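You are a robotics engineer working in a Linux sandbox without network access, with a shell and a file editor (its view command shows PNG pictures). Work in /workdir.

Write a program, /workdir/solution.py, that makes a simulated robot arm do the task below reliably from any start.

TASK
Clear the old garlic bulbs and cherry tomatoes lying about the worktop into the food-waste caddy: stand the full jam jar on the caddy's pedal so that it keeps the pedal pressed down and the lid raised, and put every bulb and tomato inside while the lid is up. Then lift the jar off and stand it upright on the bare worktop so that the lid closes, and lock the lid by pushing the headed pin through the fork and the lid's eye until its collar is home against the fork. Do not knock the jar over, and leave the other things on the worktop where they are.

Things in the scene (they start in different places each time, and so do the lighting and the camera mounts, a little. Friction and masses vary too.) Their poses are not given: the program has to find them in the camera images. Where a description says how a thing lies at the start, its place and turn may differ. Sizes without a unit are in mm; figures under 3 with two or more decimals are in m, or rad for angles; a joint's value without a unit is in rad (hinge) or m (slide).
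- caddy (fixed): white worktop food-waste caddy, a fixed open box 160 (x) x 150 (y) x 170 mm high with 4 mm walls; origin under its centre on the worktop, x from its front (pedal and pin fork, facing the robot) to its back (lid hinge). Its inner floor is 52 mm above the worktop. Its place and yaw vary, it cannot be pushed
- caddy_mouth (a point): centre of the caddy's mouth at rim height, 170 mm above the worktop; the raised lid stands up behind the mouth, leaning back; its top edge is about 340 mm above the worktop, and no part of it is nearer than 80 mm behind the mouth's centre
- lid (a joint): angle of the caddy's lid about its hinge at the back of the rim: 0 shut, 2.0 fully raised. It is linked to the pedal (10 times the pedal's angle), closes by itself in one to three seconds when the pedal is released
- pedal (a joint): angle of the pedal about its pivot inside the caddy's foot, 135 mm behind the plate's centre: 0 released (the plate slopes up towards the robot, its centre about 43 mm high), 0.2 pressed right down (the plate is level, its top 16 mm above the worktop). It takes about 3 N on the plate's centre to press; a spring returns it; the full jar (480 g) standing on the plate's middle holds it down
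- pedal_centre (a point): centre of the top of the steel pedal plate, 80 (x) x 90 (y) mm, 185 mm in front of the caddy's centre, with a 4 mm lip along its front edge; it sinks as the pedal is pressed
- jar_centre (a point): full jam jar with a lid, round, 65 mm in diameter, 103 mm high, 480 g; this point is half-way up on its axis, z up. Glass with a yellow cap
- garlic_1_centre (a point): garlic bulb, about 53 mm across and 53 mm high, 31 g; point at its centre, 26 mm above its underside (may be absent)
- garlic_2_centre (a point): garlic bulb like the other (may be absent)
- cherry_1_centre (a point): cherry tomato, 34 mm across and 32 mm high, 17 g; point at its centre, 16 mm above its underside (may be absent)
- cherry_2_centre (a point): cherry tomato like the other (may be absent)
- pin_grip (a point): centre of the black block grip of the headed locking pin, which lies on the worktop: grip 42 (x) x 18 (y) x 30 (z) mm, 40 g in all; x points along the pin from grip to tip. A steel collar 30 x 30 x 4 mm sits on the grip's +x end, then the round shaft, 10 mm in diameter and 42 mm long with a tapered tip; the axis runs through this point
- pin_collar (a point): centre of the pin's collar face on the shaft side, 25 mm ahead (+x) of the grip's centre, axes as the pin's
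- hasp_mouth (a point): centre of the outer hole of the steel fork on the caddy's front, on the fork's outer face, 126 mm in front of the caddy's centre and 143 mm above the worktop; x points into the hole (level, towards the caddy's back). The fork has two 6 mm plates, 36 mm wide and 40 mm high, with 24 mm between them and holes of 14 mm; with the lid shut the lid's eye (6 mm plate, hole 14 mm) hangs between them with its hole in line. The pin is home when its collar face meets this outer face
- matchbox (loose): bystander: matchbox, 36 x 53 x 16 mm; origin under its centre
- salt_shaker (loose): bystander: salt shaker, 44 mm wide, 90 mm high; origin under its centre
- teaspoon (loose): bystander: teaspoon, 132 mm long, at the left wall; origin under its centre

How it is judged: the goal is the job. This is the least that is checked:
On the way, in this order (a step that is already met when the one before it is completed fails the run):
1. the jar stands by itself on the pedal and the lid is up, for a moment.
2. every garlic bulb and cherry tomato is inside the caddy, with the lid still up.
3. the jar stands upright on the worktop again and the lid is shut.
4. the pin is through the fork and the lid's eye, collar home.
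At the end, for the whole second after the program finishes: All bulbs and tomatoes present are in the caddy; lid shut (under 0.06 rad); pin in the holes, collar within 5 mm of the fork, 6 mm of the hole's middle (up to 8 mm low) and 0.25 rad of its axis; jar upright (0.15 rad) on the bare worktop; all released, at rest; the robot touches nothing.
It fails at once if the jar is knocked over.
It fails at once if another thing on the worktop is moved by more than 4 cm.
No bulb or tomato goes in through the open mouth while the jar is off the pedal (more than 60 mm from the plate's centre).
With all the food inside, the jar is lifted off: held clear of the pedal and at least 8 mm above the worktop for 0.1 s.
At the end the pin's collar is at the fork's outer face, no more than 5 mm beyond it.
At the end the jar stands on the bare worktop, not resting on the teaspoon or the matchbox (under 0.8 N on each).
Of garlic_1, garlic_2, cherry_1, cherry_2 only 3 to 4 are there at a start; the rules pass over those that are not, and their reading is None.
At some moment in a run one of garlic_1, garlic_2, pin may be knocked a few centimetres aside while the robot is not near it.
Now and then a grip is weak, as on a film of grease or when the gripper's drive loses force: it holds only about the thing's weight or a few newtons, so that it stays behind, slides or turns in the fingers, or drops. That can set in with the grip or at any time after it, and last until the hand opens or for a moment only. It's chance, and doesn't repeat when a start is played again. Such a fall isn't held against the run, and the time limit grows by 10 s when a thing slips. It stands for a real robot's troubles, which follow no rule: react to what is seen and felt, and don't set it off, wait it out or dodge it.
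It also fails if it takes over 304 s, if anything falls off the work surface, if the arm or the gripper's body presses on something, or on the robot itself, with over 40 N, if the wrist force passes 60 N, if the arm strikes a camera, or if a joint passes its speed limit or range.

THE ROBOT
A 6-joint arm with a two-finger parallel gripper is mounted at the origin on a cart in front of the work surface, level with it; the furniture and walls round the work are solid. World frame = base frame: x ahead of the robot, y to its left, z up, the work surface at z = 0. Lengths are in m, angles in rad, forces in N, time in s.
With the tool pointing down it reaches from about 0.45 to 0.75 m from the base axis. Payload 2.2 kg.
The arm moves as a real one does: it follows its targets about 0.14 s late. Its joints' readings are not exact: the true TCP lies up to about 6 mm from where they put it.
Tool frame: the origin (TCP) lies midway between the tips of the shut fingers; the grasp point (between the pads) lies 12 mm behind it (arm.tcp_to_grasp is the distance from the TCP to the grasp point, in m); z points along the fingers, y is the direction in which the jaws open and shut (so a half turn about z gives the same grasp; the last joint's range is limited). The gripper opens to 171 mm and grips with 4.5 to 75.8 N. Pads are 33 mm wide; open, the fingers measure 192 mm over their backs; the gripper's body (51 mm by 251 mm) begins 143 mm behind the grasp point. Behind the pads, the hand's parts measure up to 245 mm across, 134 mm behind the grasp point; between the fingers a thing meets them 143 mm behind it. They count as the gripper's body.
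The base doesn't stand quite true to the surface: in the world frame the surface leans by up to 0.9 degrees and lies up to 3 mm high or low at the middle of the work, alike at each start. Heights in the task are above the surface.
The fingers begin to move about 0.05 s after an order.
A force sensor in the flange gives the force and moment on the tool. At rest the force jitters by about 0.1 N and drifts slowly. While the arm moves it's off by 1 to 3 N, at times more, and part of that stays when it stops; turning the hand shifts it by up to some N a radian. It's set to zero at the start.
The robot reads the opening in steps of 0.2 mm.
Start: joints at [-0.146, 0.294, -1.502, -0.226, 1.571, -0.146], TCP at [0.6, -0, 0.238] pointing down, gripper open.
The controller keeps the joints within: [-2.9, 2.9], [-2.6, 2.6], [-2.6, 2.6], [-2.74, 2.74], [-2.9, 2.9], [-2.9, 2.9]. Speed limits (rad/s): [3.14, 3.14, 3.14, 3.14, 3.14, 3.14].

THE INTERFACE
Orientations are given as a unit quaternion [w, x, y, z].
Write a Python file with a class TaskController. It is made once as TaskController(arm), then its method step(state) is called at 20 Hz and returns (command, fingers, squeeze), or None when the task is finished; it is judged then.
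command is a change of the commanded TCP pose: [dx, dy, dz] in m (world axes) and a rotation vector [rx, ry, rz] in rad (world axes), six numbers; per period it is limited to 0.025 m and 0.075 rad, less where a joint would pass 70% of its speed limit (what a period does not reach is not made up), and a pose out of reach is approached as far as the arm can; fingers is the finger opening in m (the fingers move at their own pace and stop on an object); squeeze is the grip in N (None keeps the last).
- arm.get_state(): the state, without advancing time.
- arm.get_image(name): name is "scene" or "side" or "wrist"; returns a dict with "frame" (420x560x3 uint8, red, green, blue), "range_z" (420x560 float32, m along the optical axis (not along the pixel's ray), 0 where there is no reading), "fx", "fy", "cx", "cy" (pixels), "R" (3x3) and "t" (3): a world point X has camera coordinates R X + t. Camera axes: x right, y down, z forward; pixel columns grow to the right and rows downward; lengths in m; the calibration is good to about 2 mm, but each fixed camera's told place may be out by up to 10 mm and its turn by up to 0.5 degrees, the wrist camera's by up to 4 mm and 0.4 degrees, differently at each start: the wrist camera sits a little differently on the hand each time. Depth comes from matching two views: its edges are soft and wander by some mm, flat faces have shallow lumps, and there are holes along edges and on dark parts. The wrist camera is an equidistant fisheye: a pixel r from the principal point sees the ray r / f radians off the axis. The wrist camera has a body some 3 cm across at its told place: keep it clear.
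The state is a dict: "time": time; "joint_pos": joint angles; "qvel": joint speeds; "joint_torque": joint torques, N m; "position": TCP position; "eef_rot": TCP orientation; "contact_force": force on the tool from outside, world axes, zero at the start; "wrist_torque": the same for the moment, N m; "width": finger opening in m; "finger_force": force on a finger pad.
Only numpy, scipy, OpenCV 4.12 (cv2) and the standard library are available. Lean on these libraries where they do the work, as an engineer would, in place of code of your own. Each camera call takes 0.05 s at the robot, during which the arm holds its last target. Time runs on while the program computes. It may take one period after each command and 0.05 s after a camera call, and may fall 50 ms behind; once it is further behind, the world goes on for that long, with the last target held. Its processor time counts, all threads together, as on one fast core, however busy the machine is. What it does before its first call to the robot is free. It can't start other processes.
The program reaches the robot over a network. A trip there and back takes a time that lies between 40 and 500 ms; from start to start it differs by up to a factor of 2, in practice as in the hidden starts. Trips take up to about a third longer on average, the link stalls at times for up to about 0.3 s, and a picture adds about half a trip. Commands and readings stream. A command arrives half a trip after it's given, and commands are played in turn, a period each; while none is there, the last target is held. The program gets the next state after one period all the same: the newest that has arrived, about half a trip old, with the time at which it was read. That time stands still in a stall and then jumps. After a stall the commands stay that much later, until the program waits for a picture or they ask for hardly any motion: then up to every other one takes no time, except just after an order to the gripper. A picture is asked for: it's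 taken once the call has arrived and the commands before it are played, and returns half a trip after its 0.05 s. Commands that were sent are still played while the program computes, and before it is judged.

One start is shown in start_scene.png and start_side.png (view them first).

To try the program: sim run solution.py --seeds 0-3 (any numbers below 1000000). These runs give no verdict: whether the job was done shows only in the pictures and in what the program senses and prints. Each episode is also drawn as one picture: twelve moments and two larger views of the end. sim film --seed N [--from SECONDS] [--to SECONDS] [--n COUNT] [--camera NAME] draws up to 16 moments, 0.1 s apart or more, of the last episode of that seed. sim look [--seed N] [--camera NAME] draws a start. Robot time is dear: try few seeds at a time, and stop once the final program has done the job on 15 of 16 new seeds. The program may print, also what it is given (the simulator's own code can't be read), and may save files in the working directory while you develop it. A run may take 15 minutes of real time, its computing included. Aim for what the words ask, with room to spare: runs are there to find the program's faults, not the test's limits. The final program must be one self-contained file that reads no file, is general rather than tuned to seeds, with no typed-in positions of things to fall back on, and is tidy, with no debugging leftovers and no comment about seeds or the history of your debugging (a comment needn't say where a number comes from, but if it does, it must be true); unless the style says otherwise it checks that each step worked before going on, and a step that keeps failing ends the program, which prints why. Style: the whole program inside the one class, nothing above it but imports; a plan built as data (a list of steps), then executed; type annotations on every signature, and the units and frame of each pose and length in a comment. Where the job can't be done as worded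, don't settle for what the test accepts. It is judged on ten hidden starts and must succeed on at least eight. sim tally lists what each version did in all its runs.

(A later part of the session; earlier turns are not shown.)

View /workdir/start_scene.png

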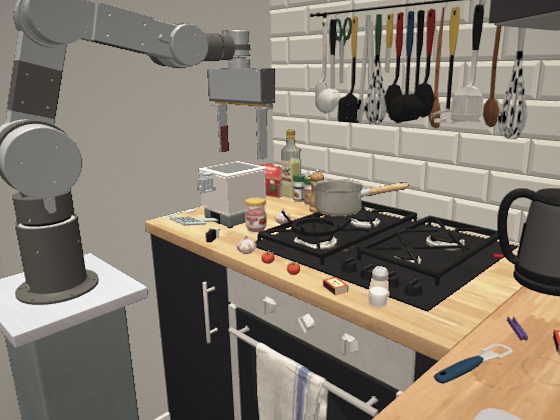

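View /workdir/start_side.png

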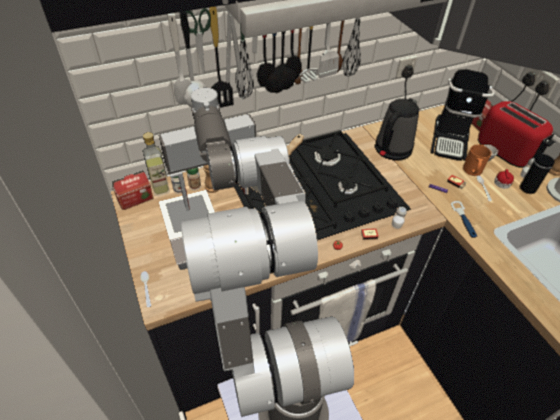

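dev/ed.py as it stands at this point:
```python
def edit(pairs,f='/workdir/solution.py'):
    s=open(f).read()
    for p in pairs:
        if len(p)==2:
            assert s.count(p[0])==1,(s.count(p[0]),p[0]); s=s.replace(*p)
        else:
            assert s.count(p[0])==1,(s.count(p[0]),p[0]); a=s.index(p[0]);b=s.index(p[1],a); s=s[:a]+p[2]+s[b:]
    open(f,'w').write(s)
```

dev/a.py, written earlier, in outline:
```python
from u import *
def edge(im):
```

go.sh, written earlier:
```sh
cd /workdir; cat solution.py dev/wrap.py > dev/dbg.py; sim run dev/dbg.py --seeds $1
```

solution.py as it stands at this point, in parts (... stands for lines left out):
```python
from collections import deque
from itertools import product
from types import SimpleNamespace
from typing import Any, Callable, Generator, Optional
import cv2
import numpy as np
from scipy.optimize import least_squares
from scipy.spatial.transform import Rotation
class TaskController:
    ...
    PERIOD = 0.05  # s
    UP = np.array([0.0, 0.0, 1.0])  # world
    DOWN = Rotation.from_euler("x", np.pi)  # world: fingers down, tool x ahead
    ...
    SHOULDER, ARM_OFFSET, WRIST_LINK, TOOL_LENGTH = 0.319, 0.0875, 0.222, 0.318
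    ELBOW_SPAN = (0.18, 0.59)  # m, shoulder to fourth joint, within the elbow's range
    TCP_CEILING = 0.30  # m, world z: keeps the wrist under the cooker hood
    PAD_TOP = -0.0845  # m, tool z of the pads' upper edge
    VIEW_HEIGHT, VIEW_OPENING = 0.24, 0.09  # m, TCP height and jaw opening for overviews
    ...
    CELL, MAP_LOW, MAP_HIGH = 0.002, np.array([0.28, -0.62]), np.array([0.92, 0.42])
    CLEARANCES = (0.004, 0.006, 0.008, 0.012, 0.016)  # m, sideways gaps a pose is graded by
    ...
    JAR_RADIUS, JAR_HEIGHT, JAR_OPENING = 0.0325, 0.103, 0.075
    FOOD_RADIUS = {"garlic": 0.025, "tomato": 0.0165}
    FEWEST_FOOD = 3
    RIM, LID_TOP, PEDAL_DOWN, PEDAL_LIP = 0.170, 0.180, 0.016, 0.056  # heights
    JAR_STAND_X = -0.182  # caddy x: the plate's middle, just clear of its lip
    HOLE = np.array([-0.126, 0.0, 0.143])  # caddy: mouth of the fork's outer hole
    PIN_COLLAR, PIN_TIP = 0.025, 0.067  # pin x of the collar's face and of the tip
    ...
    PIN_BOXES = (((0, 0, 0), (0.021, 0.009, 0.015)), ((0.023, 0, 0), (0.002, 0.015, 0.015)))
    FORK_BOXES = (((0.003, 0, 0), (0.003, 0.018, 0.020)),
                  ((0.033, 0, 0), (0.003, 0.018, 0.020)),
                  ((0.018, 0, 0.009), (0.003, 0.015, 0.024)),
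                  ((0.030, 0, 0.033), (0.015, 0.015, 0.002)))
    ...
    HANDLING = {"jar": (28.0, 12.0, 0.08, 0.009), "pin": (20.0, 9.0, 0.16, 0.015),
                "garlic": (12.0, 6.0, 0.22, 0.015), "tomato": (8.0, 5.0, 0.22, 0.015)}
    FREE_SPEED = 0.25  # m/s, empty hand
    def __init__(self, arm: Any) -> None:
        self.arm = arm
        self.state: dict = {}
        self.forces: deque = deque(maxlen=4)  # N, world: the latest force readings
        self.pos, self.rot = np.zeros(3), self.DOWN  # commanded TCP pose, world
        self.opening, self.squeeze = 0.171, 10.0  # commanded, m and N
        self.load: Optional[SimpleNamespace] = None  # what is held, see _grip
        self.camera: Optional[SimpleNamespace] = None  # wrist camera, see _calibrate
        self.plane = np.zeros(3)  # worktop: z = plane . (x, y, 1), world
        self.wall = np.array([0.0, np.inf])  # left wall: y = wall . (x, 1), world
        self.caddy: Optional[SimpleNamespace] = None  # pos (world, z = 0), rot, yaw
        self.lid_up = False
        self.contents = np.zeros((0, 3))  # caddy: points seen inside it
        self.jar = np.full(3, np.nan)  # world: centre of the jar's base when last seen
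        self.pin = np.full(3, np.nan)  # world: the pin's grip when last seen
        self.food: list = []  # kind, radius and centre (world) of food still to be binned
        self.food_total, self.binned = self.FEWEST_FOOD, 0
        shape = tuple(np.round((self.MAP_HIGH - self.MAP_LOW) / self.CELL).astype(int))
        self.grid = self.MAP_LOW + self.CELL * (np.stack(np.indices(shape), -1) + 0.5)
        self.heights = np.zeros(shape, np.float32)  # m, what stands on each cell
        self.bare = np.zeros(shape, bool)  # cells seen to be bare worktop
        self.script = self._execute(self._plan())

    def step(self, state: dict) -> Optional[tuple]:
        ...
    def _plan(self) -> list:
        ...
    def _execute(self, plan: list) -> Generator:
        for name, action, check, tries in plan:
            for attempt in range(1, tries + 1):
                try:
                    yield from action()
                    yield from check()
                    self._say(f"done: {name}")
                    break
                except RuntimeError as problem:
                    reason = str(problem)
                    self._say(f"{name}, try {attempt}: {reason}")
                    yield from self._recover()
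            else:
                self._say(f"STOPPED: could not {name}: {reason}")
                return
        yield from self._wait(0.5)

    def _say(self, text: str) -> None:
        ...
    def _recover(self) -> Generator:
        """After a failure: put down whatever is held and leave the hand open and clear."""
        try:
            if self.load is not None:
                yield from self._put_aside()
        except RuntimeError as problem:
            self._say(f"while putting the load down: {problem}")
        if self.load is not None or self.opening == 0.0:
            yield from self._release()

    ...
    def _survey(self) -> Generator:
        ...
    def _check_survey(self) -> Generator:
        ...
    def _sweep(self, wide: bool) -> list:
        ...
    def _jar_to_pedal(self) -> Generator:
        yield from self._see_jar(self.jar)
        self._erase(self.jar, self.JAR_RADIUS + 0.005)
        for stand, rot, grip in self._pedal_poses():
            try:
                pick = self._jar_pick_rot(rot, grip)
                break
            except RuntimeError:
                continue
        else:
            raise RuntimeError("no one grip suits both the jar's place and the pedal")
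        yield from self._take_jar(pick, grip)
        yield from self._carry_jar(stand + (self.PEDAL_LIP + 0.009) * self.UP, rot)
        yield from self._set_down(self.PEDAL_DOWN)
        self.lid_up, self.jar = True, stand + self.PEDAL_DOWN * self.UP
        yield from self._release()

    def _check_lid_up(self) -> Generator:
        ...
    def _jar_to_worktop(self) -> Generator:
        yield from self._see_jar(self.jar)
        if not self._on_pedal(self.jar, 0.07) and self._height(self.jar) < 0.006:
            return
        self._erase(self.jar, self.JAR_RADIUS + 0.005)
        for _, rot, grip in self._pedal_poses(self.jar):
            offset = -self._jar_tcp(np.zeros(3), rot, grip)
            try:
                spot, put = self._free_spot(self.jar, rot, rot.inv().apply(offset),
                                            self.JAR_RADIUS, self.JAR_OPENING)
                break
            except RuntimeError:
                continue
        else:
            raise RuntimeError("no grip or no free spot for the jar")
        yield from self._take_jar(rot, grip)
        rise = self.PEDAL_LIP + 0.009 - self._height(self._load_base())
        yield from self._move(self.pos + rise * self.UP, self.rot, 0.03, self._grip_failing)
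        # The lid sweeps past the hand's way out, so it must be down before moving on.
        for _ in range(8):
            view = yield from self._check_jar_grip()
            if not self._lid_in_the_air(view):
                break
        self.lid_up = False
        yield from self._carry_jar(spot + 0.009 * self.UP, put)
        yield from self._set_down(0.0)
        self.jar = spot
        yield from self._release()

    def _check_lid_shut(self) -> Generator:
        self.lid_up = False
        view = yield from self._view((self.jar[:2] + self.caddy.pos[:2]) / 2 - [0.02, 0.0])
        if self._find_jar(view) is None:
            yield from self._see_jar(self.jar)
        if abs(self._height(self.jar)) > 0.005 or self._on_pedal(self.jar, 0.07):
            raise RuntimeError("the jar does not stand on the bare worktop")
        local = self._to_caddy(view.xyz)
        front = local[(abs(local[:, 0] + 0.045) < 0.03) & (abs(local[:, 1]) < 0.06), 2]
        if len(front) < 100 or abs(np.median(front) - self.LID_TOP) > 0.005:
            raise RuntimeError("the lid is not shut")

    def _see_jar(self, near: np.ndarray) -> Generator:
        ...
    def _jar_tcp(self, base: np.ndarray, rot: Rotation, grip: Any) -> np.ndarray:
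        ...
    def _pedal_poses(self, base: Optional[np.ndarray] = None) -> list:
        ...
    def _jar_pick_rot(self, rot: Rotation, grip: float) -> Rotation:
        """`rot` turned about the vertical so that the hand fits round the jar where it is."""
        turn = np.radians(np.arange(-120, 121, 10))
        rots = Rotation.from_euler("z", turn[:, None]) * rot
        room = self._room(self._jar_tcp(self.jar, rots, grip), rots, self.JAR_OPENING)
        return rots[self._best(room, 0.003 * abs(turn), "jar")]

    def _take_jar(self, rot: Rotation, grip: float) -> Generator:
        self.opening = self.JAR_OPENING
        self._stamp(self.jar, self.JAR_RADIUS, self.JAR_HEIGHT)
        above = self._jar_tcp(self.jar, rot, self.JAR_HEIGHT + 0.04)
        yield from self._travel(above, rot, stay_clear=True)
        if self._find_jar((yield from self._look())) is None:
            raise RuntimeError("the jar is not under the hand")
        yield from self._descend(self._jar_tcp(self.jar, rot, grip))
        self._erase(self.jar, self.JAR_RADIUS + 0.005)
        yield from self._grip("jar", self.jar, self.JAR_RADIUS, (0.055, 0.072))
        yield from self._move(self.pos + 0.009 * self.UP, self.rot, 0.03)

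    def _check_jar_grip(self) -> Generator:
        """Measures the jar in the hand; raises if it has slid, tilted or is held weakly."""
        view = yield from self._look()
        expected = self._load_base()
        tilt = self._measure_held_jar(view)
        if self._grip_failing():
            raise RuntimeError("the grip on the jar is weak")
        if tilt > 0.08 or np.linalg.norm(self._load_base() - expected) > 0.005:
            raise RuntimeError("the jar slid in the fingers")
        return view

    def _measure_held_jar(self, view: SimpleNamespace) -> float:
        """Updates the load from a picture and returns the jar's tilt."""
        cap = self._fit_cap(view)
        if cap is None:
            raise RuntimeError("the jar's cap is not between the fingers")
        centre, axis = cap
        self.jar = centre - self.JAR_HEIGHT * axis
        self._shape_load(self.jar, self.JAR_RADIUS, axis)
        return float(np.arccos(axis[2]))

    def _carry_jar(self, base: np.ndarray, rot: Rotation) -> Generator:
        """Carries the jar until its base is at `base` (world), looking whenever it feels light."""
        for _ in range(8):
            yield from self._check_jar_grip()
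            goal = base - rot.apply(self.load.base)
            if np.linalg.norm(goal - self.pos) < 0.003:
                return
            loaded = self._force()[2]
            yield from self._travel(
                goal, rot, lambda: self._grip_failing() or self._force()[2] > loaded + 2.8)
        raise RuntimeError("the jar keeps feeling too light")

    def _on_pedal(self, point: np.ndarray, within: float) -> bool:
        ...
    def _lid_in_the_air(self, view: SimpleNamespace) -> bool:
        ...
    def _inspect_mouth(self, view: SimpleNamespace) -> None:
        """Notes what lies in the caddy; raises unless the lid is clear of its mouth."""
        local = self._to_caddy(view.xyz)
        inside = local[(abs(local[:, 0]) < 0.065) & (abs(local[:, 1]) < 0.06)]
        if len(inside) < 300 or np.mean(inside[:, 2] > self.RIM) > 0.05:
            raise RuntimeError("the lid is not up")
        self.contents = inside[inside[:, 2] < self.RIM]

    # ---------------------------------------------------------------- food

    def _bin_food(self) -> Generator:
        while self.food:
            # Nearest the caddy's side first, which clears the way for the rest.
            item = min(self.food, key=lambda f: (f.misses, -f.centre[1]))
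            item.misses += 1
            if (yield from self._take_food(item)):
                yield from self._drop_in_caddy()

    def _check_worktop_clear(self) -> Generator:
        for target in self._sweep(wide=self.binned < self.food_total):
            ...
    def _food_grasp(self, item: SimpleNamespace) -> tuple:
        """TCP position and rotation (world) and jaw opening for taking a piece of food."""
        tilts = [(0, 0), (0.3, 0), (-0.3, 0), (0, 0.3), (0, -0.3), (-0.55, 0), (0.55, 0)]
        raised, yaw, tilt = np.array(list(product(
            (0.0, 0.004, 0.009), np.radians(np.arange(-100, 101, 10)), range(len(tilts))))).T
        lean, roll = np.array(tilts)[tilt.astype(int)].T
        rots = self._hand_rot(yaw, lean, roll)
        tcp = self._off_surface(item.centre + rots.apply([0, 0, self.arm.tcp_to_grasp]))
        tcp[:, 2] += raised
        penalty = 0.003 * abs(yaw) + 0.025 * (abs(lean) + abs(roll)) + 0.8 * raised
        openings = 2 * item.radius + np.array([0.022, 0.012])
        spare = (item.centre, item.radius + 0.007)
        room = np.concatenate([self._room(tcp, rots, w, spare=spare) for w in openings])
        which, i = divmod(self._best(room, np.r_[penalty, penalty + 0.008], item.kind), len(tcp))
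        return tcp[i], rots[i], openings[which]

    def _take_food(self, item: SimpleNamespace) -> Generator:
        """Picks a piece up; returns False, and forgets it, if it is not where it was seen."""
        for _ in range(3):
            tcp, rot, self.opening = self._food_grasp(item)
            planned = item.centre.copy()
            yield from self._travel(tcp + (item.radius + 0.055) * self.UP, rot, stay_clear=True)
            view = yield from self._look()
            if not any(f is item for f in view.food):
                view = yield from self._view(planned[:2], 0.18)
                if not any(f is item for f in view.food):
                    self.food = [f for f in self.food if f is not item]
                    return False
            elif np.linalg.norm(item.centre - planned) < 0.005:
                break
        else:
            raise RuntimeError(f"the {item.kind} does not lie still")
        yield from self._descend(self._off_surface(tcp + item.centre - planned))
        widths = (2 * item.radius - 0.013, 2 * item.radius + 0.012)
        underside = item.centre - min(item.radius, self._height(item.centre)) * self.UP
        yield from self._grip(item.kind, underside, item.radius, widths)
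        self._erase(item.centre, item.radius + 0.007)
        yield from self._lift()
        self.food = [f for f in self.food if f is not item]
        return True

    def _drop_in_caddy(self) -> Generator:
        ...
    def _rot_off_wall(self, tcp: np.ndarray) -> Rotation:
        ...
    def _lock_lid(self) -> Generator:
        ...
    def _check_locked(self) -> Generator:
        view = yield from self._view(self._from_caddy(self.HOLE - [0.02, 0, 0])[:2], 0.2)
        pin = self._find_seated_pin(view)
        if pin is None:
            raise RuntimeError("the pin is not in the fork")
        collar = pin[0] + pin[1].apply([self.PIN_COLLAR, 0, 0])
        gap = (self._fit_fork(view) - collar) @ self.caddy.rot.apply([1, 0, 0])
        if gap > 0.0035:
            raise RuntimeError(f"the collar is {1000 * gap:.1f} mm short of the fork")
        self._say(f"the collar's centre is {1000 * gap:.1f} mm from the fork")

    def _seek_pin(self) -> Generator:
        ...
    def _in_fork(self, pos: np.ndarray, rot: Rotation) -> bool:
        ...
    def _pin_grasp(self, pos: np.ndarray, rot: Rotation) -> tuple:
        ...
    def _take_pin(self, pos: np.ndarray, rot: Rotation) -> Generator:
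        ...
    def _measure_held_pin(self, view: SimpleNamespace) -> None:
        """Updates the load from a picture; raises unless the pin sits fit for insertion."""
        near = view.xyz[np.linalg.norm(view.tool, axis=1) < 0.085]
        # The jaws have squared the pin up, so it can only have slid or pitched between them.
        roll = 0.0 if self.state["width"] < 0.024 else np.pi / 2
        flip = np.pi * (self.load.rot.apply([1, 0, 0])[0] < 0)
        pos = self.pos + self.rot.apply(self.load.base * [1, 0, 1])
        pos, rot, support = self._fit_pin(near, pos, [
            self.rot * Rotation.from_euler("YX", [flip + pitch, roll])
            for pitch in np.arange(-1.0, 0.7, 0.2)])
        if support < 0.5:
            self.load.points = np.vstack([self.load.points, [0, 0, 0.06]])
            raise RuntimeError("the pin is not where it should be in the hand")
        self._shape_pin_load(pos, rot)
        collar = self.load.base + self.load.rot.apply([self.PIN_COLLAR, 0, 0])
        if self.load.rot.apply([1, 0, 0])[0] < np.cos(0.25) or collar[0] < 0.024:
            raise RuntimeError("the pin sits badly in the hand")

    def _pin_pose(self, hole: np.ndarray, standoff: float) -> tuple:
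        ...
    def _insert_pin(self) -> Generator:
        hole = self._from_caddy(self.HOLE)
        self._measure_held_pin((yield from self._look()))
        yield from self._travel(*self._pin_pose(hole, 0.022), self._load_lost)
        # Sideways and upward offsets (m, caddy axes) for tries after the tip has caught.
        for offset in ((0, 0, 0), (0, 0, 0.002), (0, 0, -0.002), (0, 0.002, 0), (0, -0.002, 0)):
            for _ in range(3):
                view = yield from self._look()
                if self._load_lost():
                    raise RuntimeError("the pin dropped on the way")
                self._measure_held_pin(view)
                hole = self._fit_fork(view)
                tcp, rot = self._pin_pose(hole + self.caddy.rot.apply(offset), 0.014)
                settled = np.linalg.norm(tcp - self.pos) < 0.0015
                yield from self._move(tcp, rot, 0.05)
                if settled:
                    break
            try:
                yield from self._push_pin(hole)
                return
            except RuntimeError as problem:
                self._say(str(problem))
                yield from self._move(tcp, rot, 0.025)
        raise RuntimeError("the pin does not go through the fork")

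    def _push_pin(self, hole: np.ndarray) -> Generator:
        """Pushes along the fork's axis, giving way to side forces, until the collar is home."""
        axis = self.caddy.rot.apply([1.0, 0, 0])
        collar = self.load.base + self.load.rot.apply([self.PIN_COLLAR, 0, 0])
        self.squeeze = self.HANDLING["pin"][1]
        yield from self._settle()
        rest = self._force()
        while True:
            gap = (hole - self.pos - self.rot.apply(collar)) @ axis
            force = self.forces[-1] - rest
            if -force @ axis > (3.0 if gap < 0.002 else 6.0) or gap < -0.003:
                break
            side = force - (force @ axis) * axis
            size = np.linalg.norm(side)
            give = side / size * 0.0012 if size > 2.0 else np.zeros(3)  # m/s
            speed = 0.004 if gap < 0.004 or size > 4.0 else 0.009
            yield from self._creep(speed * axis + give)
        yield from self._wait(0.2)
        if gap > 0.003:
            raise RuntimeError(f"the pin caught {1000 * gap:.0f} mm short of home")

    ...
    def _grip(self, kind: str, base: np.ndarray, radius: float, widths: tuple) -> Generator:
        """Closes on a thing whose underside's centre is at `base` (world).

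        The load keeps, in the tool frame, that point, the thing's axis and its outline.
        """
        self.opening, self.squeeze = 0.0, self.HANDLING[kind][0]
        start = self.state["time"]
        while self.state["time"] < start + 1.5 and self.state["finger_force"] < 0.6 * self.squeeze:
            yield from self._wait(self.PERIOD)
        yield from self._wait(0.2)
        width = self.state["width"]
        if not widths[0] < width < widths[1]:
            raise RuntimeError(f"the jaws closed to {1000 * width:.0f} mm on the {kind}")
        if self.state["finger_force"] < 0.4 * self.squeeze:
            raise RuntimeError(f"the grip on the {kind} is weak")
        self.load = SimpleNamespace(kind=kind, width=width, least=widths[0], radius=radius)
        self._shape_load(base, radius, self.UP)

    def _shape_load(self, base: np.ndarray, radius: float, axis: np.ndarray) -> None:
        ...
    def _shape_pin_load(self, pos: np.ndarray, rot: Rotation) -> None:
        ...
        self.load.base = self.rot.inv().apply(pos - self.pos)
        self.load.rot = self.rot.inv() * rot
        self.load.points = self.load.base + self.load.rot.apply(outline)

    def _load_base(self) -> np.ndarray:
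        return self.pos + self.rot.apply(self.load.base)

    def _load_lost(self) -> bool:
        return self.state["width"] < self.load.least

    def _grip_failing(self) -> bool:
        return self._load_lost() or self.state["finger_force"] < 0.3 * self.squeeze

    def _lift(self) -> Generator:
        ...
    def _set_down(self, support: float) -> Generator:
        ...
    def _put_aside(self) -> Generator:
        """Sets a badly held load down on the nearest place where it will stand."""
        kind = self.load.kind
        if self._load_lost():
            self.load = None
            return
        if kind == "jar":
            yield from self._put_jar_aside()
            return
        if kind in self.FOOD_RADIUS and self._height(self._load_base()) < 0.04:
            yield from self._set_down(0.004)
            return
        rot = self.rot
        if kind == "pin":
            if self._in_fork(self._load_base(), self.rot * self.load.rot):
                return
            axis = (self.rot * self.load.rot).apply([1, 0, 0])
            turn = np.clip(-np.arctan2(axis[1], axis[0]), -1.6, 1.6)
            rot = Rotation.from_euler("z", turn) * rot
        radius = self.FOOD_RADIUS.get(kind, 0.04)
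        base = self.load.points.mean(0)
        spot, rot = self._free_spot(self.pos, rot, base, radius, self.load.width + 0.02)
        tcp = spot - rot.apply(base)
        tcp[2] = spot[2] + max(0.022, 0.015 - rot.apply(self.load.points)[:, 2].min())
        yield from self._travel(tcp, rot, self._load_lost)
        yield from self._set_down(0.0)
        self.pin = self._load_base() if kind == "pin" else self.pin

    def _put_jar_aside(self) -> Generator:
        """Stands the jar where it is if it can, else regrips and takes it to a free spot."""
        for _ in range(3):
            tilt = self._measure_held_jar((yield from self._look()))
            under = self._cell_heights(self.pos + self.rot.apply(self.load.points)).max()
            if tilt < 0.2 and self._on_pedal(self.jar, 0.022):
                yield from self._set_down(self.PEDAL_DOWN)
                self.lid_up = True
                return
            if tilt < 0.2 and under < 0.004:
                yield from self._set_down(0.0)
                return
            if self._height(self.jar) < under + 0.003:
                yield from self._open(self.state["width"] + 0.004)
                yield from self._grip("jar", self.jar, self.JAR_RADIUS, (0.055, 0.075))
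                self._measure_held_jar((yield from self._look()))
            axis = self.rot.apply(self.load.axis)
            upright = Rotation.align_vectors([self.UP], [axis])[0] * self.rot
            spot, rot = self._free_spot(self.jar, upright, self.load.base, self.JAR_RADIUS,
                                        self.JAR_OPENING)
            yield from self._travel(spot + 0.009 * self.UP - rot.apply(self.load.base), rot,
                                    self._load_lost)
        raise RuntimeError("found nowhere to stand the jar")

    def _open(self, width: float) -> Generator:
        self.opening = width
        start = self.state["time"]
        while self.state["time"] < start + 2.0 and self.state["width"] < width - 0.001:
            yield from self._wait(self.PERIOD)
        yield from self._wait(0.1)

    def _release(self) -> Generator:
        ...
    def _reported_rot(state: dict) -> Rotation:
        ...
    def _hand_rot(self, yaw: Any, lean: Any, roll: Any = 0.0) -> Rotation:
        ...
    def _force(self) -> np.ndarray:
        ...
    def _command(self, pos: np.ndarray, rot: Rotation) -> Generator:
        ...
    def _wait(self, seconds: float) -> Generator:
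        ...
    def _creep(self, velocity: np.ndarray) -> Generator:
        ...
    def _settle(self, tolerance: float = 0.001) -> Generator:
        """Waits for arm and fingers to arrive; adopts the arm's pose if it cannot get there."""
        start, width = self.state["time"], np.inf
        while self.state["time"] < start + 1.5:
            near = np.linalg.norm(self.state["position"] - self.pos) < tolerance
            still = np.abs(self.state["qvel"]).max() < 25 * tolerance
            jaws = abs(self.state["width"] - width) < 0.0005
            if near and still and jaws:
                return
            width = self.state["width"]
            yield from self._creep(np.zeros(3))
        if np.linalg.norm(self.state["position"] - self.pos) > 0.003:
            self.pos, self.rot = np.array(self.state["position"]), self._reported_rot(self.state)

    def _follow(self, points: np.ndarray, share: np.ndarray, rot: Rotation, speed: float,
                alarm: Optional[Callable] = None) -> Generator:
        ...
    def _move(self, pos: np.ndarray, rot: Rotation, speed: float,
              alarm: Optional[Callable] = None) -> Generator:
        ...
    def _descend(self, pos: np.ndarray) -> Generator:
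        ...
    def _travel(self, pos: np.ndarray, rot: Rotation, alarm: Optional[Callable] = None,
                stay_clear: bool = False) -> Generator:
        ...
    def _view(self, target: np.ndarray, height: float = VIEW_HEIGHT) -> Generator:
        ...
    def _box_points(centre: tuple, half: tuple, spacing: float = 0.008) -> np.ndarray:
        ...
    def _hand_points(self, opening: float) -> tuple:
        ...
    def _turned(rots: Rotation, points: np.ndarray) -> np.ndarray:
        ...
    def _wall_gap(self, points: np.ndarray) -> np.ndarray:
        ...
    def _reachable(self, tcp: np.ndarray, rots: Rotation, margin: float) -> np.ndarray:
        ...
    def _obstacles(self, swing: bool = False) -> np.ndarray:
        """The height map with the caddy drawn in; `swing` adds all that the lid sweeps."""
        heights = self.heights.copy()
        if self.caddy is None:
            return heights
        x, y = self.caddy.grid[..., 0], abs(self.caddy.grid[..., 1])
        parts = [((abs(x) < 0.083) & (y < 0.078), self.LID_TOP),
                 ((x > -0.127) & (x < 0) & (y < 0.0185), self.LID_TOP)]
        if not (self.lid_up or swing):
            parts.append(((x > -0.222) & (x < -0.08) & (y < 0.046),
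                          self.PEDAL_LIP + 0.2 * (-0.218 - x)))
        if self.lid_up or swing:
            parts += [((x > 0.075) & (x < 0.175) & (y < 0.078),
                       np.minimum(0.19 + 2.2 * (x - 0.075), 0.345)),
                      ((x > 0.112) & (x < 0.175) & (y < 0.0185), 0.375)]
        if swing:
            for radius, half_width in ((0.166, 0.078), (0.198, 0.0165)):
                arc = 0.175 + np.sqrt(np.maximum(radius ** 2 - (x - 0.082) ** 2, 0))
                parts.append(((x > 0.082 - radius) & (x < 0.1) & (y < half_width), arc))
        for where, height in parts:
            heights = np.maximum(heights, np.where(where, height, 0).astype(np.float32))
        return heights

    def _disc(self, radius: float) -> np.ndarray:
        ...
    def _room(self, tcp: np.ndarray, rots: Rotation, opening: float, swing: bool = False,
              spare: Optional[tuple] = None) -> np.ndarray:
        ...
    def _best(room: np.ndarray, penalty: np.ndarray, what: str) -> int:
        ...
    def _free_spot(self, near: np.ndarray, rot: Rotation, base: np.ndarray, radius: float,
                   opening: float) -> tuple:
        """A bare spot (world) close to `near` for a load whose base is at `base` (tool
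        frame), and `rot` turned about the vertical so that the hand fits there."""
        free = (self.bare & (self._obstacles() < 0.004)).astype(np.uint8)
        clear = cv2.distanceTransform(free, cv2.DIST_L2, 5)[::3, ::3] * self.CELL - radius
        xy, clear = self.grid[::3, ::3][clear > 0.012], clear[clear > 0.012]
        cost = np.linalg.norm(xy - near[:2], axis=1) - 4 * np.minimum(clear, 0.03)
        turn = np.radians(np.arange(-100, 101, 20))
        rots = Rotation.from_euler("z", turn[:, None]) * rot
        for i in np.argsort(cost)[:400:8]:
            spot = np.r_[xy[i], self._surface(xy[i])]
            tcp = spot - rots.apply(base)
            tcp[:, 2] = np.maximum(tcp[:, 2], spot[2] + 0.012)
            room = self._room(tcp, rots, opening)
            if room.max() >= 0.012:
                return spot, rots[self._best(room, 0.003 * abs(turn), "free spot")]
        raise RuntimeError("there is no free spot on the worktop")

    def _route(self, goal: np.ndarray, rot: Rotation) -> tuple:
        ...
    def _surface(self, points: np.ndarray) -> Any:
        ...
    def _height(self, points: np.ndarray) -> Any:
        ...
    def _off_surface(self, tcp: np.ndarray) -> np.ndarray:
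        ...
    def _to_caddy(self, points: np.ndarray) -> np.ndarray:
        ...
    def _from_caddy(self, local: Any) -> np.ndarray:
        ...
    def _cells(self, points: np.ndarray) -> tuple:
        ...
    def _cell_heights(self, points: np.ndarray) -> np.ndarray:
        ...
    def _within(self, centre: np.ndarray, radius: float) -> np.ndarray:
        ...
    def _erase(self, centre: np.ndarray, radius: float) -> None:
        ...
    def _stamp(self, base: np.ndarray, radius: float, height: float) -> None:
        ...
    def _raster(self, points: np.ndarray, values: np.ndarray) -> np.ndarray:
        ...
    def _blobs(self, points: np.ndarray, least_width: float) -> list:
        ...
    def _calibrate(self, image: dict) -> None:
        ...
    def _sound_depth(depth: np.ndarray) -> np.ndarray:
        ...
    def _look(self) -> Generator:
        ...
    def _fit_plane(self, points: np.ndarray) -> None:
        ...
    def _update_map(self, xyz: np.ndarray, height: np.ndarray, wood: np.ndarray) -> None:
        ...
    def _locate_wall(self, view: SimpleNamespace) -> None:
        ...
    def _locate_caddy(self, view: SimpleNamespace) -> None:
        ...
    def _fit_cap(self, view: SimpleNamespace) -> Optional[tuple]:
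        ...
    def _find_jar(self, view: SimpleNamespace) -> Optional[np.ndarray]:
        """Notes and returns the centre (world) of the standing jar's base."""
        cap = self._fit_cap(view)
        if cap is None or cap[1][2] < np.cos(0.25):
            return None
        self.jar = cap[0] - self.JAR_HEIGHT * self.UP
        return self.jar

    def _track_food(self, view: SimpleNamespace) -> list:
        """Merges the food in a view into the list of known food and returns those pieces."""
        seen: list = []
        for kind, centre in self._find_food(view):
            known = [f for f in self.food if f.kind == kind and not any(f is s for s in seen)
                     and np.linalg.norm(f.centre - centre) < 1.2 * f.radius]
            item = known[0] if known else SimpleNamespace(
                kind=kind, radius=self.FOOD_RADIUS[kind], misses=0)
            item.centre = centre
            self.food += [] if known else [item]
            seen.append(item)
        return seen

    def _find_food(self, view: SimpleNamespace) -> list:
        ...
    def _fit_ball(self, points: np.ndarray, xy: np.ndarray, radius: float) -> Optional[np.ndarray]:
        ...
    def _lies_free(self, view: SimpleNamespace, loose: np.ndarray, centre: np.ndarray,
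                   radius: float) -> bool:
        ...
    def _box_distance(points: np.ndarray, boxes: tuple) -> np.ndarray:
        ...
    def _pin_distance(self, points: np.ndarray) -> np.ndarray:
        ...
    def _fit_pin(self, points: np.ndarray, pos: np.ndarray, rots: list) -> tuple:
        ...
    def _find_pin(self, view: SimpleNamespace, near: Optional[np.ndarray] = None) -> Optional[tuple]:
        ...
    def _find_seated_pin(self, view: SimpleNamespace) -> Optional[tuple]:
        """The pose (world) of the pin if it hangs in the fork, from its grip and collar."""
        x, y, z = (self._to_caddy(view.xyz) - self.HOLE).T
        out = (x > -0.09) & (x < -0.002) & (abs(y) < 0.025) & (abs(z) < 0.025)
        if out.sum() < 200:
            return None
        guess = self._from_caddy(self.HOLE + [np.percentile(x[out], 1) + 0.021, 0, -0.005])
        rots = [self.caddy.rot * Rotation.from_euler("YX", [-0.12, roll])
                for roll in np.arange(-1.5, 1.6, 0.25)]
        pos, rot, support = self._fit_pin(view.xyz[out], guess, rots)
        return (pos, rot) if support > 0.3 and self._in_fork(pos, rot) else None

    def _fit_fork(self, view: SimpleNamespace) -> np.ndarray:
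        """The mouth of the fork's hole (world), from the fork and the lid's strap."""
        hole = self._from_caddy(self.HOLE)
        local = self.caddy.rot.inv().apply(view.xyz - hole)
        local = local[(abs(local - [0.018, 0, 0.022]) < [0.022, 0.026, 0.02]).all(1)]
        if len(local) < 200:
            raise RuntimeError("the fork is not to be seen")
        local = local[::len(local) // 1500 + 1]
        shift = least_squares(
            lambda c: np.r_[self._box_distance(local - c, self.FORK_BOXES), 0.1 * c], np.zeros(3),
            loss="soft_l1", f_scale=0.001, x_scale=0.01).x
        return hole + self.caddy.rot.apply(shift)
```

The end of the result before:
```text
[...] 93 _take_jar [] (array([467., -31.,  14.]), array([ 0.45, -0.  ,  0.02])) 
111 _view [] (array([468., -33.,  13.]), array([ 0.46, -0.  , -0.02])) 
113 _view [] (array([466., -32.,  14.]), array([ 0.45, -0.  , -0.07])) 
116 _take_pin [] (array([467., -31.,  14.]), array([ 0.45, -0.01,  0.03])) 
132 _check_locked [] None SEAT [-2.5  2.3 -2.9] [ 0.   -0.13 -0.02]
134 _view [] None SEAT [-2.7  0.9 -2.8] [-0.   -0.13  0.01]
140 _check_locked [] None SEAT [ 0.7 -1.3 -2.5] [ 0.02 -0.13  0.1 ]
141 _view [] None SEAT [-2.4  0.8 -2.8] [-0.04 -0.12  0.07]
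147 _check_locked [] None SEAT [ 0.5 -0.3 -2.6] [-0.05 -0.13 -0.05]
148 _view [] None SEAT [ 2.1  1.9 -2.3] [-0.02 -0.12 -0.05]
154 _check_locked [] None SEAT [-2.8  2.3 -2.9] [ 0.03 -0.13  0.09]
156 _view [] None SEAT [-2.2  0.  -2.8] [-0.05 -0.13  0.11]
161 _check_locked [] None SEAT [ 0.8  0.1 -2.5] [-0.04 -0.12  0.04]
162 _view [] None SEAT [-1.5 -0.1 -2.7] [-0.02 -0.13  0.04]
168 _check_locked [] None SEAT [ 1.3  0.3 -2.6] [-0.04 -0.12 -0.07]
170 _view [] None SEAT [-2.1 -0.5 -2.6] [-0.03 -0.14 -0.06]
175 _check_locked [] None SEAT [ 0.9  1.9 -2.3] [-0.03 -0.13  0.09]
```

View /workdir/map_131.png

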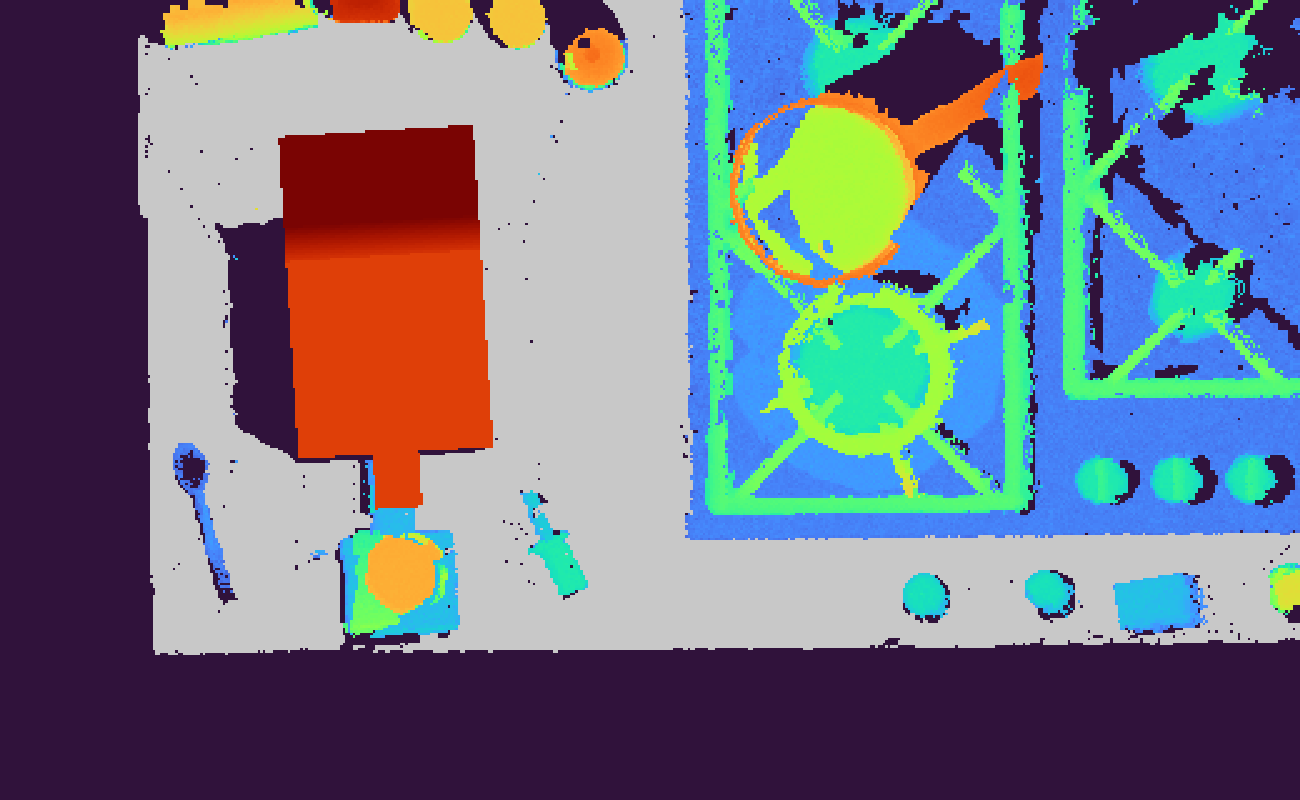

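```bash
cd /workdir/dev; python3 - <<'E'
from ed import edit
edit([
('(abs(y) < 0.025) & (abs(z) < 0.025)','(abs(y) < 0.025) & (z > -0.017) & (z < 0.025)'),
('if gap > 0.0035:','if gap > 0.0042:'),
('+ 0.8 * raised','+ 1.5 * raised'),
('''                except RuntimeError as problem:
                    reason''','''                except (RuntimeError, ValueError) as problem:
                    reason'''),
('''        except RuntimeError as problem:
            self._say(f"while putting the load down: {problem}")
        if self.load is not None or self.opening == 0.0:
            yield from self._release()
''','''        except (RuntimeError, ValueError) as problem:
            self._say(f"while putting the load down: {problem}")
        try:
            if self.load is not None or self.opening == 0.0:
                yield from self._release()
        except RuntimeError as problem:
            self._say(f"while drawing back: {problem}")
'''),
('''        self.contents = np.zeros((0, 3))  # caddy: points seen inside it
''','''        self.contents: Optional[np.ndarray] = None  # caddy: points seen through the open mouth
'''),
('''        self.food_total, self.binned''','''        self.vacant: list = []  # world: where food was looked for from close by, in vain
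        self.food_total, self.binned'''),
('''        yield from self._see_jar(self.jar)
        self._erase(self.jar, self.JAR_RADIUS + 0.005)
        for stand''','''        yield from self._see_jar(self.jar)
        if self._on_pedal(self.jar, 0.018):
            return
        self._erase(self.jar, self.JAR_RADIUS + 0.005)
        for stand'''),
('''        room = self._room(self._jar_tcp(self.jar, rots, grip), rots, self.JAR_OPENING)
''','''        room = self._room(self._jar_tcp(self.jar, rots, grip), rots, self.JAR_OPENING,
                          swing=self.lid_up)
'''),
('''        yield from self._take_jar(rot, grip)
        rise =''','''        yield from self._carry_jar(spot''','''        yield from self._take_jar(rot, grip)
'''),
('''        yield from self._move(self.pos + 0.009 * self.UP, self.rot, 0.03)
''','''        yield from self._move(self.pos + 0.009 * self.UP, self.rot, 0.03)
        if self.lid_up:
            yield from self._lift_off_pedal()

    def _lift_off_pedal(self) -> Generator:
        """Raises the jar clear of the rising pedal and waits while the lid sweeps past."""
        yield from self._check_jar_grip()
        rise = self.PEDAL_LIP + 0.009 - self._height(self._load_base())
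        yield from self._move(self.pos + rise * self.UP, self.rot, 0.04, self._grip_failing)
        for _ in range(8):
            if not self._lid_in_the_air((yield from self._check_jar_grip())):
                break
        self.lid_up = False
'''),
('''        self.lid_up = False
        view = yield from self._view((self.jar''','''        view = yield from self._view((self.jar'''),
('''        self.jar = cap[0] - self.JAR_HEIGHT * self.UP
''','''        self.jar = cap[0] - self.JAR_HEIGHT * self.UP
        self.lid_up = self._on_pedal(self.jar, 0.05)
'''),
('''            raise RuntimeError("the lid is not up")
''','''            self.contents = None
            raise RuntimeError("the lid is not up")
'''),
('''    def _bin_food(self) -> Generator:
''','''    def _bin_food(self) -> Generator:
        if self.contents is None:
            yield from self._jar_to_pedal()
            yield from self._check_lid_up()
'''),
('''                    self.food = [f for f in self.food if f is not item]
                    return False''','''                    self.food = [f for f in self.food if f is not item]
                    self.vacant.append(planned)
                    return False'''),
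('''        for kind, centre in self._find_food(view):
''','''        for kind, centre in self._find_food(view):
            if sum(np.linalg.norm(place - centre) < 0.012 for place in self.vacant) >= 2:
                continue
'''),
('''        if not (self.lid_up or swing):
            parts.append(((x > -0.222) & (x < -0.08) & (y < 0.046),
                          self.PEDAL_LIP + 0.2 * (-0.218 - x)))
        if self.lid_up or swing:
            parts += [(''','''        pedal = (x > -0.224) & (x < -0.08) & (y < np.where(x < -0.144, 0.046, 0.016))
        if not (self.lid_up or swing):
            parts.append((pedal, self.PEDAL_LIP + 0.2 * (-0.218 - x)))
        else:
            parts += [(pedal, self.PEDAL_DOWN),
                      ('''),
('''        start, width = self.state["time"], np.inf
        while self.state["time"] < start + 1.5:''','''        start = self.state["time"]
        while self.state["time"] < start + 1.8:'''),
('''            jaws = abs(self.state["width"] - width) < 0.0005
''','''            jaws = self.opening == 0.0 or abs(self.state["width"] - self.opening) < 0.001
'''),
('''            width = self.state["width"]
            yield from self._creep(np.zeros(3))''','''            yield from self._creep(np.zeros(3))'''),
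('''        free = (self.bare & (self._obstacles() < 0.004)).astype(np.uint8)
''','''        # Loose things get a wider berth, so that the fingers still fit round them.
        x, y = self.caddy.grid[..., 0], abs(self.caddy.grid[..., 1])
        loose = (self.heights > 0.012) & ((x < -0.235) | (x > 0.1) | (y > 0.056))
        berth = cv2.dilate(cv2.medianBlur(loose.astype(np.uint8), 3), self._disc(0.016)) > 0
        free = (self.bare & ~berth & (self._obstacles() < 0.004)).astype(np.uint8)
        free = cv2.medianBlur(free, 5)
'''),
('- 4 * np.minimum(clear, 0.03)','- 4 * np.minimum(clear, 0.025)'),
('''        hole = self._from_caddy(self.HOLE)
        self._measure_held_pin((yield from self._look()))
''','''        if self.load.rot.apply([1, 0, 0])[0] < 0:
            raise RuntimeError("the pin points at the robot and has to be turned first")
        hole = self._from_caddy(self.HOLE)
        self._measure_held_pin((yield from self._look()))
'''),
('''        flip = np.pi * (self.load.rot.apply([1, 0, 0])[0] < 0)
''',''),
('[flip + pitch, roll]','[pitch, roll]'),
('''            force = self.forces[-1] - rest
''','''            force = self.forces[-1] - rest
            if self._load_lost():
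                raise RuntimeError("the pin slipped out of the fingers")
'''),
('''        if kind in self.FOOD_RADIUS and self._height(self._load_base()) < 0.04:
''','''        radius = self.FOOD_RADIUS.get''','''        rot, turn = self.rot, 0.0
        if kind == "pin":
            if self._in_fork(self._load_base(), rot * self.load.rot):
                return
            axis = (rot * self.load.rot).apply([1, 0, 0])
            turn = np.clip(-np.arctan2(axis[1], axis[0]), -1.6, 1.6)
            rot = Rotation.from_euler("z", turn) * rot
        if self._height(self.pos) < 0.05 and abs(turn) < 1.6:
            yield from self._set_down(0.003)
            return
'''),
('''            tilt = self._measure_held_jar((yield from self._look()))
            under''','''            self._measure_held_jar((yield from self._look()))
            tilt = np.arccos(self.rot.apply(self.load.axis)[2])
            under'''),
('''        tilt = self._measure_held_jar(view)
        if self._grip_failing():
            raise RuntimeError("the grip on the jar is weak")
        if tilt > 0.08 or''','''        if not self._measure_held_jar(view):
            raise RuntimeError("the jar's cap is not between the fingers")
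        if self._grip_failing():
            raise RuntimeError("the grip on the jar is weak")
        tilt = np.arccos(self.rot.apply(self.load.axis)[2])
        if tilt > 0.08 or'''),
('    def _measure_held_jar(','    def _carry_jar(','''    def _measure_held_jar(self, view: SimpleNamespace) -> bool:
        """Updates the load from a picture; returns False if the cap is not seen."""
        cap = self._fit_cap(view)
        if cap is not None:
            self._shape_load(cap[0] - self.JAR_HEIGHT * cap[1], self.JAR_RADIUS, cap[1])
        self.jar = self._load_base()
        return cap is not None

'''),
])
s=open('/workdir/solution.py').read().replace('np.arccos(self.rot.apply(self.load.axis)[2])','self._load_tilt()')
s=s.replace('''    def _load_lost(''','''    def _load_tilt(self) -> float:
        return float(np.arccos(min(1.0, self.rot.apply(self.load.axis)[2])))

    def _load_lost(''')
open('/workdir/solution.py','w').write(s)
E
cd ..; sed -n '/def _jar_to_worktop/,/def _check_lid_shut/p;/def _put_aside/,/def _open/p' solution.py; bash dev/go.sh 100-103
```

```text
    def _jar_to_worktop(self) -> Generator:
        yield from self._see_jar(self.jar)
        if not self._on_pedal(self.jar, 0.07) and self._height(self.jar) < 0.006:
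            return
        self._erase(self.jar, self.JAR_RADIUS + 0.005)
        for _, rot, grip in self._pedal_poses(self.jar):
            offset = -self._jar_tcp(np.zeros(3), rot, grip)
            try:
                spot, put = self._free_spot(self.jar, rot, rot.inv().apply(offset),
                                            self.JAR_RADIUS, self.JAR_OPENING)
                break
            except RuntimeError:
                continue
        else:
            raise RuntimeError("no grip or no free spot for the jar")
        yield from self._take_jar(rot, grip)
        yield from self._carry_jar(spot + 0.009 * self.UP, put)
        yield from self._set_down(0.0)
        self.jar = spot
        yield from self._release()

    def _check_lid_shut(self) -> Generator:
    def _put_aside(self) -> Generator:
        """Sets a badly held load down on the nearest place where it will stand."""
        kind = self.load.kind
        if self._load_lost():
            self.load = None
            return
        if kind == "jar":
            yield from self._put_jar_aside()
            return
        rot, turn = self.rot, 0.0
        if kind == "pin":
            if self._in_fork(self._load_base(), rot * self.load.rot):
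                return
            axis = (rot * self.load.rot).apply([1, 0, 0])
            turn = np.clip(-np.arctan2(axis[1], axis[0]), -1.6, 1.6)
            rot = Rotation.from_euler("z", turn) * rot
        if self._height(self.pos) < 0.05 and abs(turn) < 1.6:
            yield from self._set_down(0.003)
            return
        radius = self.FOOD_RADIUS.get(kind, 0.04)
        base = self.load.points.mean(0)
        spot, rot = self._free_spot(self.pos, rot, base, radius, self.load.width + 0.02)
        tcp = spot - rot.apply(base)
        tcp[2] = spot[2] + max(0.022, 0.015 - rot.apply(self.load.points)[:, 2].min())
        yield from self._travel(tcp, rot, self._load_lost)
        yield from self._set_down(0.0)
        self.pin = self._load_base() if kind == "pin" else self.pin

    def _put_jar_aside(self) -> Generator:
        """Stands the jar where it is if it can, else regrips and takes it to a free spot."""
        for _ in range(3):
            self._measure_held_jar((yield from self._look()))
            tilt = self._load_tilt()
            under = self._cell_heights(self.pos + self.rot.apply(self.load.points)).max()
            if tilt < 0.2 and self._on_pedal(self.jar, 0.022):
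                yield from self._set_down(self.PEDAL_DOWN)
                self.lid_up = True
                return
            if tilt < 0.2 and under < 0.004:
                yield from self._set_down(0.0)
                return
            if self._height(self.jar) < under + 0.003:
                yield from self._open(self.state["width"] + 0.004)
                yield from self._grip("jar", self.jar, self.JAR_RADIUS, (0.055, 0.075))
                self._measure_held_jar((yield from self._look()))
            axis = self.rot.apply(self.load.axis)
            upright = Rotation.align_vectors([self.UP], [axis])[0] * self.rot
            spot, rot = self._free_spot(self.jar, upright, self.load.base, self.JAR_RADIUS,
                                        self.JAR_OPENING)
            yield from self._travel(spot + 0.009 * self.UP - rot.apply(self.load.base), rot,
                                    self._load_lost)
        raise RuntimeError("found nowhere to stand the jar")

    def _open(self, width: float) -> Generator:
seed 100: ran (127.92 s, 1.49 s of it while the program computed)
  peaks (forces smoothed over 0.04 s; joint_speed as a share of its limit): {'wrist_N': 11.54, 'joint_speed': 0.33}
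  printed:
    data/run_1799224593_1846.pkl
    caddy [0.654 0.114 0.   ] -0.129 wall [0.005 0.309] shift [ 0.0023  0.0011 -0.0007] cam [ 0.085  0.018 -0.239] jar [ 0.559 -0.025 -0.002] [array([ 0.449, -0.169,  0.016]), array([ 0.443, -0.286,  0.009]), array([ 0.709, -0.053,  0.011])]
    [  11.8 s] found ['garlic', 'tomato', 'tomato']
    [  11.8 s] done: survey the worktop
    [  17.5 s] grip jar at [ 0.56  -0.024  0.052] h 0.0531 ypr [-30.   0.   0.]
    [  31.4 s] done: stand the jar on the pedal
    [  37.0 s] grip tomato at [ 0.711 -0.051  0.007] h 0.0071 ypr [-80.   0.   0.]
    [  51.0 s] grip garlic at [ 0.45  -0.167  0.005] h 0.0073 ypr [0. 0. 0.]
    [  64.9 s] grip tomato at [ 0.445 -0.284  0.004] h 0.0076 ypr [-0.  0.  0.]
    [  81.9 s] done: bin the food
    [  86.4 s] grip jar at [0.477 0.137 0.054] h 0.0542 ypr [-30.   0.   0.]
    [ 101.7 s] done: stand the jar on the worktop
    [ 108.5 s] grip pin at [ 0.487 -0.071  0.006] h 0.0070 ypr [8. 0. 0.]
    [ 125.9 s] the collar's centre is 2.9 mm from the fork
    [ 125.9 s] done: pin the lid
seed 101: ran (146.02 s, 1.22 s of it while the program computed)
  peaks (forces smoothed over 0.04 s; joint_speed as a share of its limit): {'wrist_N': 10.19, 'joint_speed': 0.63}
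  printed:
    data/run_1799224593_1845.pkl
    caddy [0.624 0.127 0.   ] 0.041 wall [0.013 0.304] shift [0.0017 0.0004 0.0003] cam [ 0.084  0.017 -0.238] jar [ 0.574 -0.069 -0.002] [array([ 0.449, -0.181,  0.016]), array([ 0.7  , -0.062,  0.017]), array([ 0.438, -0.422,  0.009]), array([ 0.451, -0.269,  0.009])]
    [  11.5 s] found ['garlic', 'garlic', 'tomato', 'tomato']
    [  11.6 s] done: survey the worktop
    [  16.9 s] grip jar at [ 0.575 -0.069  0.052] h 0.0530 ypr [-20.   0.   0.]
    [  30.6 s] done: stand the jar on the pedal
    [  39.5 s] grip garlic at [ 0.662 -0.08   0.007] h 0.0071 ypr [-70.   0.   0.]
    [  52.3 s] grip garlic at [ 0.449 -0.18   0.005] h 0.0070 ypr [-0.  0.  0.]
    [  65.5 s] grip tomato at [ 0.45  -0.269  0.005] h 0.0074 ypr [-0.  0.  0.]
    [  79.5 s] grip tomato at [ 0.438 -0.421  0.004] h 0.0086 ypr [50.  0.  0.]
    [  97.0 s] done: bin the food
    [ 101.6 s] grip jar at [0.446 0.119 0.054] h 0.0539 ypr [-25.   0.   0.]
    [ 122.1 s] done: stand the jar on the worktop
    [ 128.5 s] grip pin at [ 0.434 -0.021  0.006] h 0.0070 ypr [6. 0. 0.]
    [ 144.1 s] the collar's centre is 2.6 mm from the fork
    [ 144.1 s] done: pin the lid
seed 102: ran (135.52 s, 1.82 s of it while the program computed)
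  peaks (forces smoothed over 0.04 s; joint_speed as a share of its limit): {'wrist_N': 10.28, 'joint_speed': 0.33}
  printed:
    data/run_1799224593_1848.pkl
    caddy [0.638 0.142 0.   ] -0.05 wall [0.01  0.305] shift [-0.002   0.001  -0.0044] cam [ 0.081  0.018 -0.243] jar [ 0.597 -0.07  -0.002] [array([ 0.455, -0.279,  0.016]), array([ 0.698, -0.066,  0.017]), array([ 0.437, -0.169,  0.01 ]), array([ 0.436, -0.348,  0.009])]
    [  11.0 s] found ['garlic', 'garlic', 'tomato', 'tomato']
    [  11.1 s] done: survey the worktop
    [  16.1 s] grip jar at [ 0.598 -0.07   0.052] h 0.0530 ypr [-25.   0.   0.]
    [  29.8 s] done: stand the jar on the pedal
    [  35.0 s] grip garlic at [ 0.731 -0.037  0.007] h 0.0073 ypr [-60.   0.   0.]
    [  50.5 s] grip tomato at [ 0.437 -0.168  0.005] h 0.0070 ypr [-0.  0.  0.]
    [  63.3 s] grip garlic at [ 0.455 -0.278  0.004] h 0.0070 ypr [-10.   0.   0.]
    [  76.9 s] grip tomato at [ 0.435 -0.347  0.004] h 0.0076 ypr [-0.  0. -0.]
    [  92.9 s] done: bin the food
    [  97.2 s] grip jar at [0.459 0.149 0.054] h 0.0541 ypr [-25.   0.   0.]
    [ 110.5 s] done: stand the jar on the worktop
    [ 117.2 s] grip pin at [ 0.468 -0.075  0.006] h 0.0071 ypr [14.  0.  0.]
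    [ 133.6 s] the collar's centre is 2.2 mm from the fork
    [ 133.6 s] done: pin the lid
seed 103: ran (128.77 s, 1.68 s of it while the program computed)
  peaks (forces smoothed over 0.04 s; joint_speed as a share of its limit): {'wrist_N': 9.72, 'joint_speed': 0.35}
  printed:
    data/run_1799224593_1849.pkl
    caddy [0.622 0.131 0.   ] 0.115 wall [0.007 0.307] shift [ 0.0013 -0.0011 -0.001 ] cam [ 0.084  0.016 -0.239] jar [ 0.663 -0.047 -0.002] [array([ 0.445, -0.385,  0.014]), array([ 0.446, -0.281,  0.015]), array([ 0.443, -0.155,  0.01 ])]
    [  10.9 s] found ['garlic', 'garlic', 'tomato']
    [  11.0 s] done: survey the worktop
    [  16.3 s] grip jar at [ 0.665 -0.048  0.053] h 0.0528 ypr [-15.   0.   0.]
    [  31.0 s] done: stand the jar on the pedal
    [  39.0 s] grip tomato at [ 0.444 -0.155  0.005] h 0.0071 ypr [-0.  0.  0.]
    [  54.6 s] grip garlic at [ 0.461 -0.322  0.013] h 0.0163 ypr [40.  0.  0.]
    [  68.9 s] grip garlic at [ 0.447 -0.385  0.003] h 0.0070 ypr [0. 0. 0.]
    [  84.8 s] done: bin the food
    [  89.0 s] grip jar at [0.444 0.109 0.054] h 0.0538 ypr [-20.   0.   0.]
    [ 104.2 s] done: stand the jar on the worktop
    [ 110.6 s] grip pin at [ 0.559 -0.069  0.007] h 0.0072 ypr [37.  0.  0.]
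    [ 126.8 s] the collar's centre is 2.3 mm from the fork
    [ 126.8 s] done: pin the lid
seed 100 drawn, picture: /workdir/pics/film_10_100.png
seed 101 drawn, picture: /workdir/pics/film_10_101.png
seed 102 drawn, picture: /workdir/pics/film_10_102.png
seed 103 drawn, picture: /workdir/pics/film_10_103.png
4 run
```

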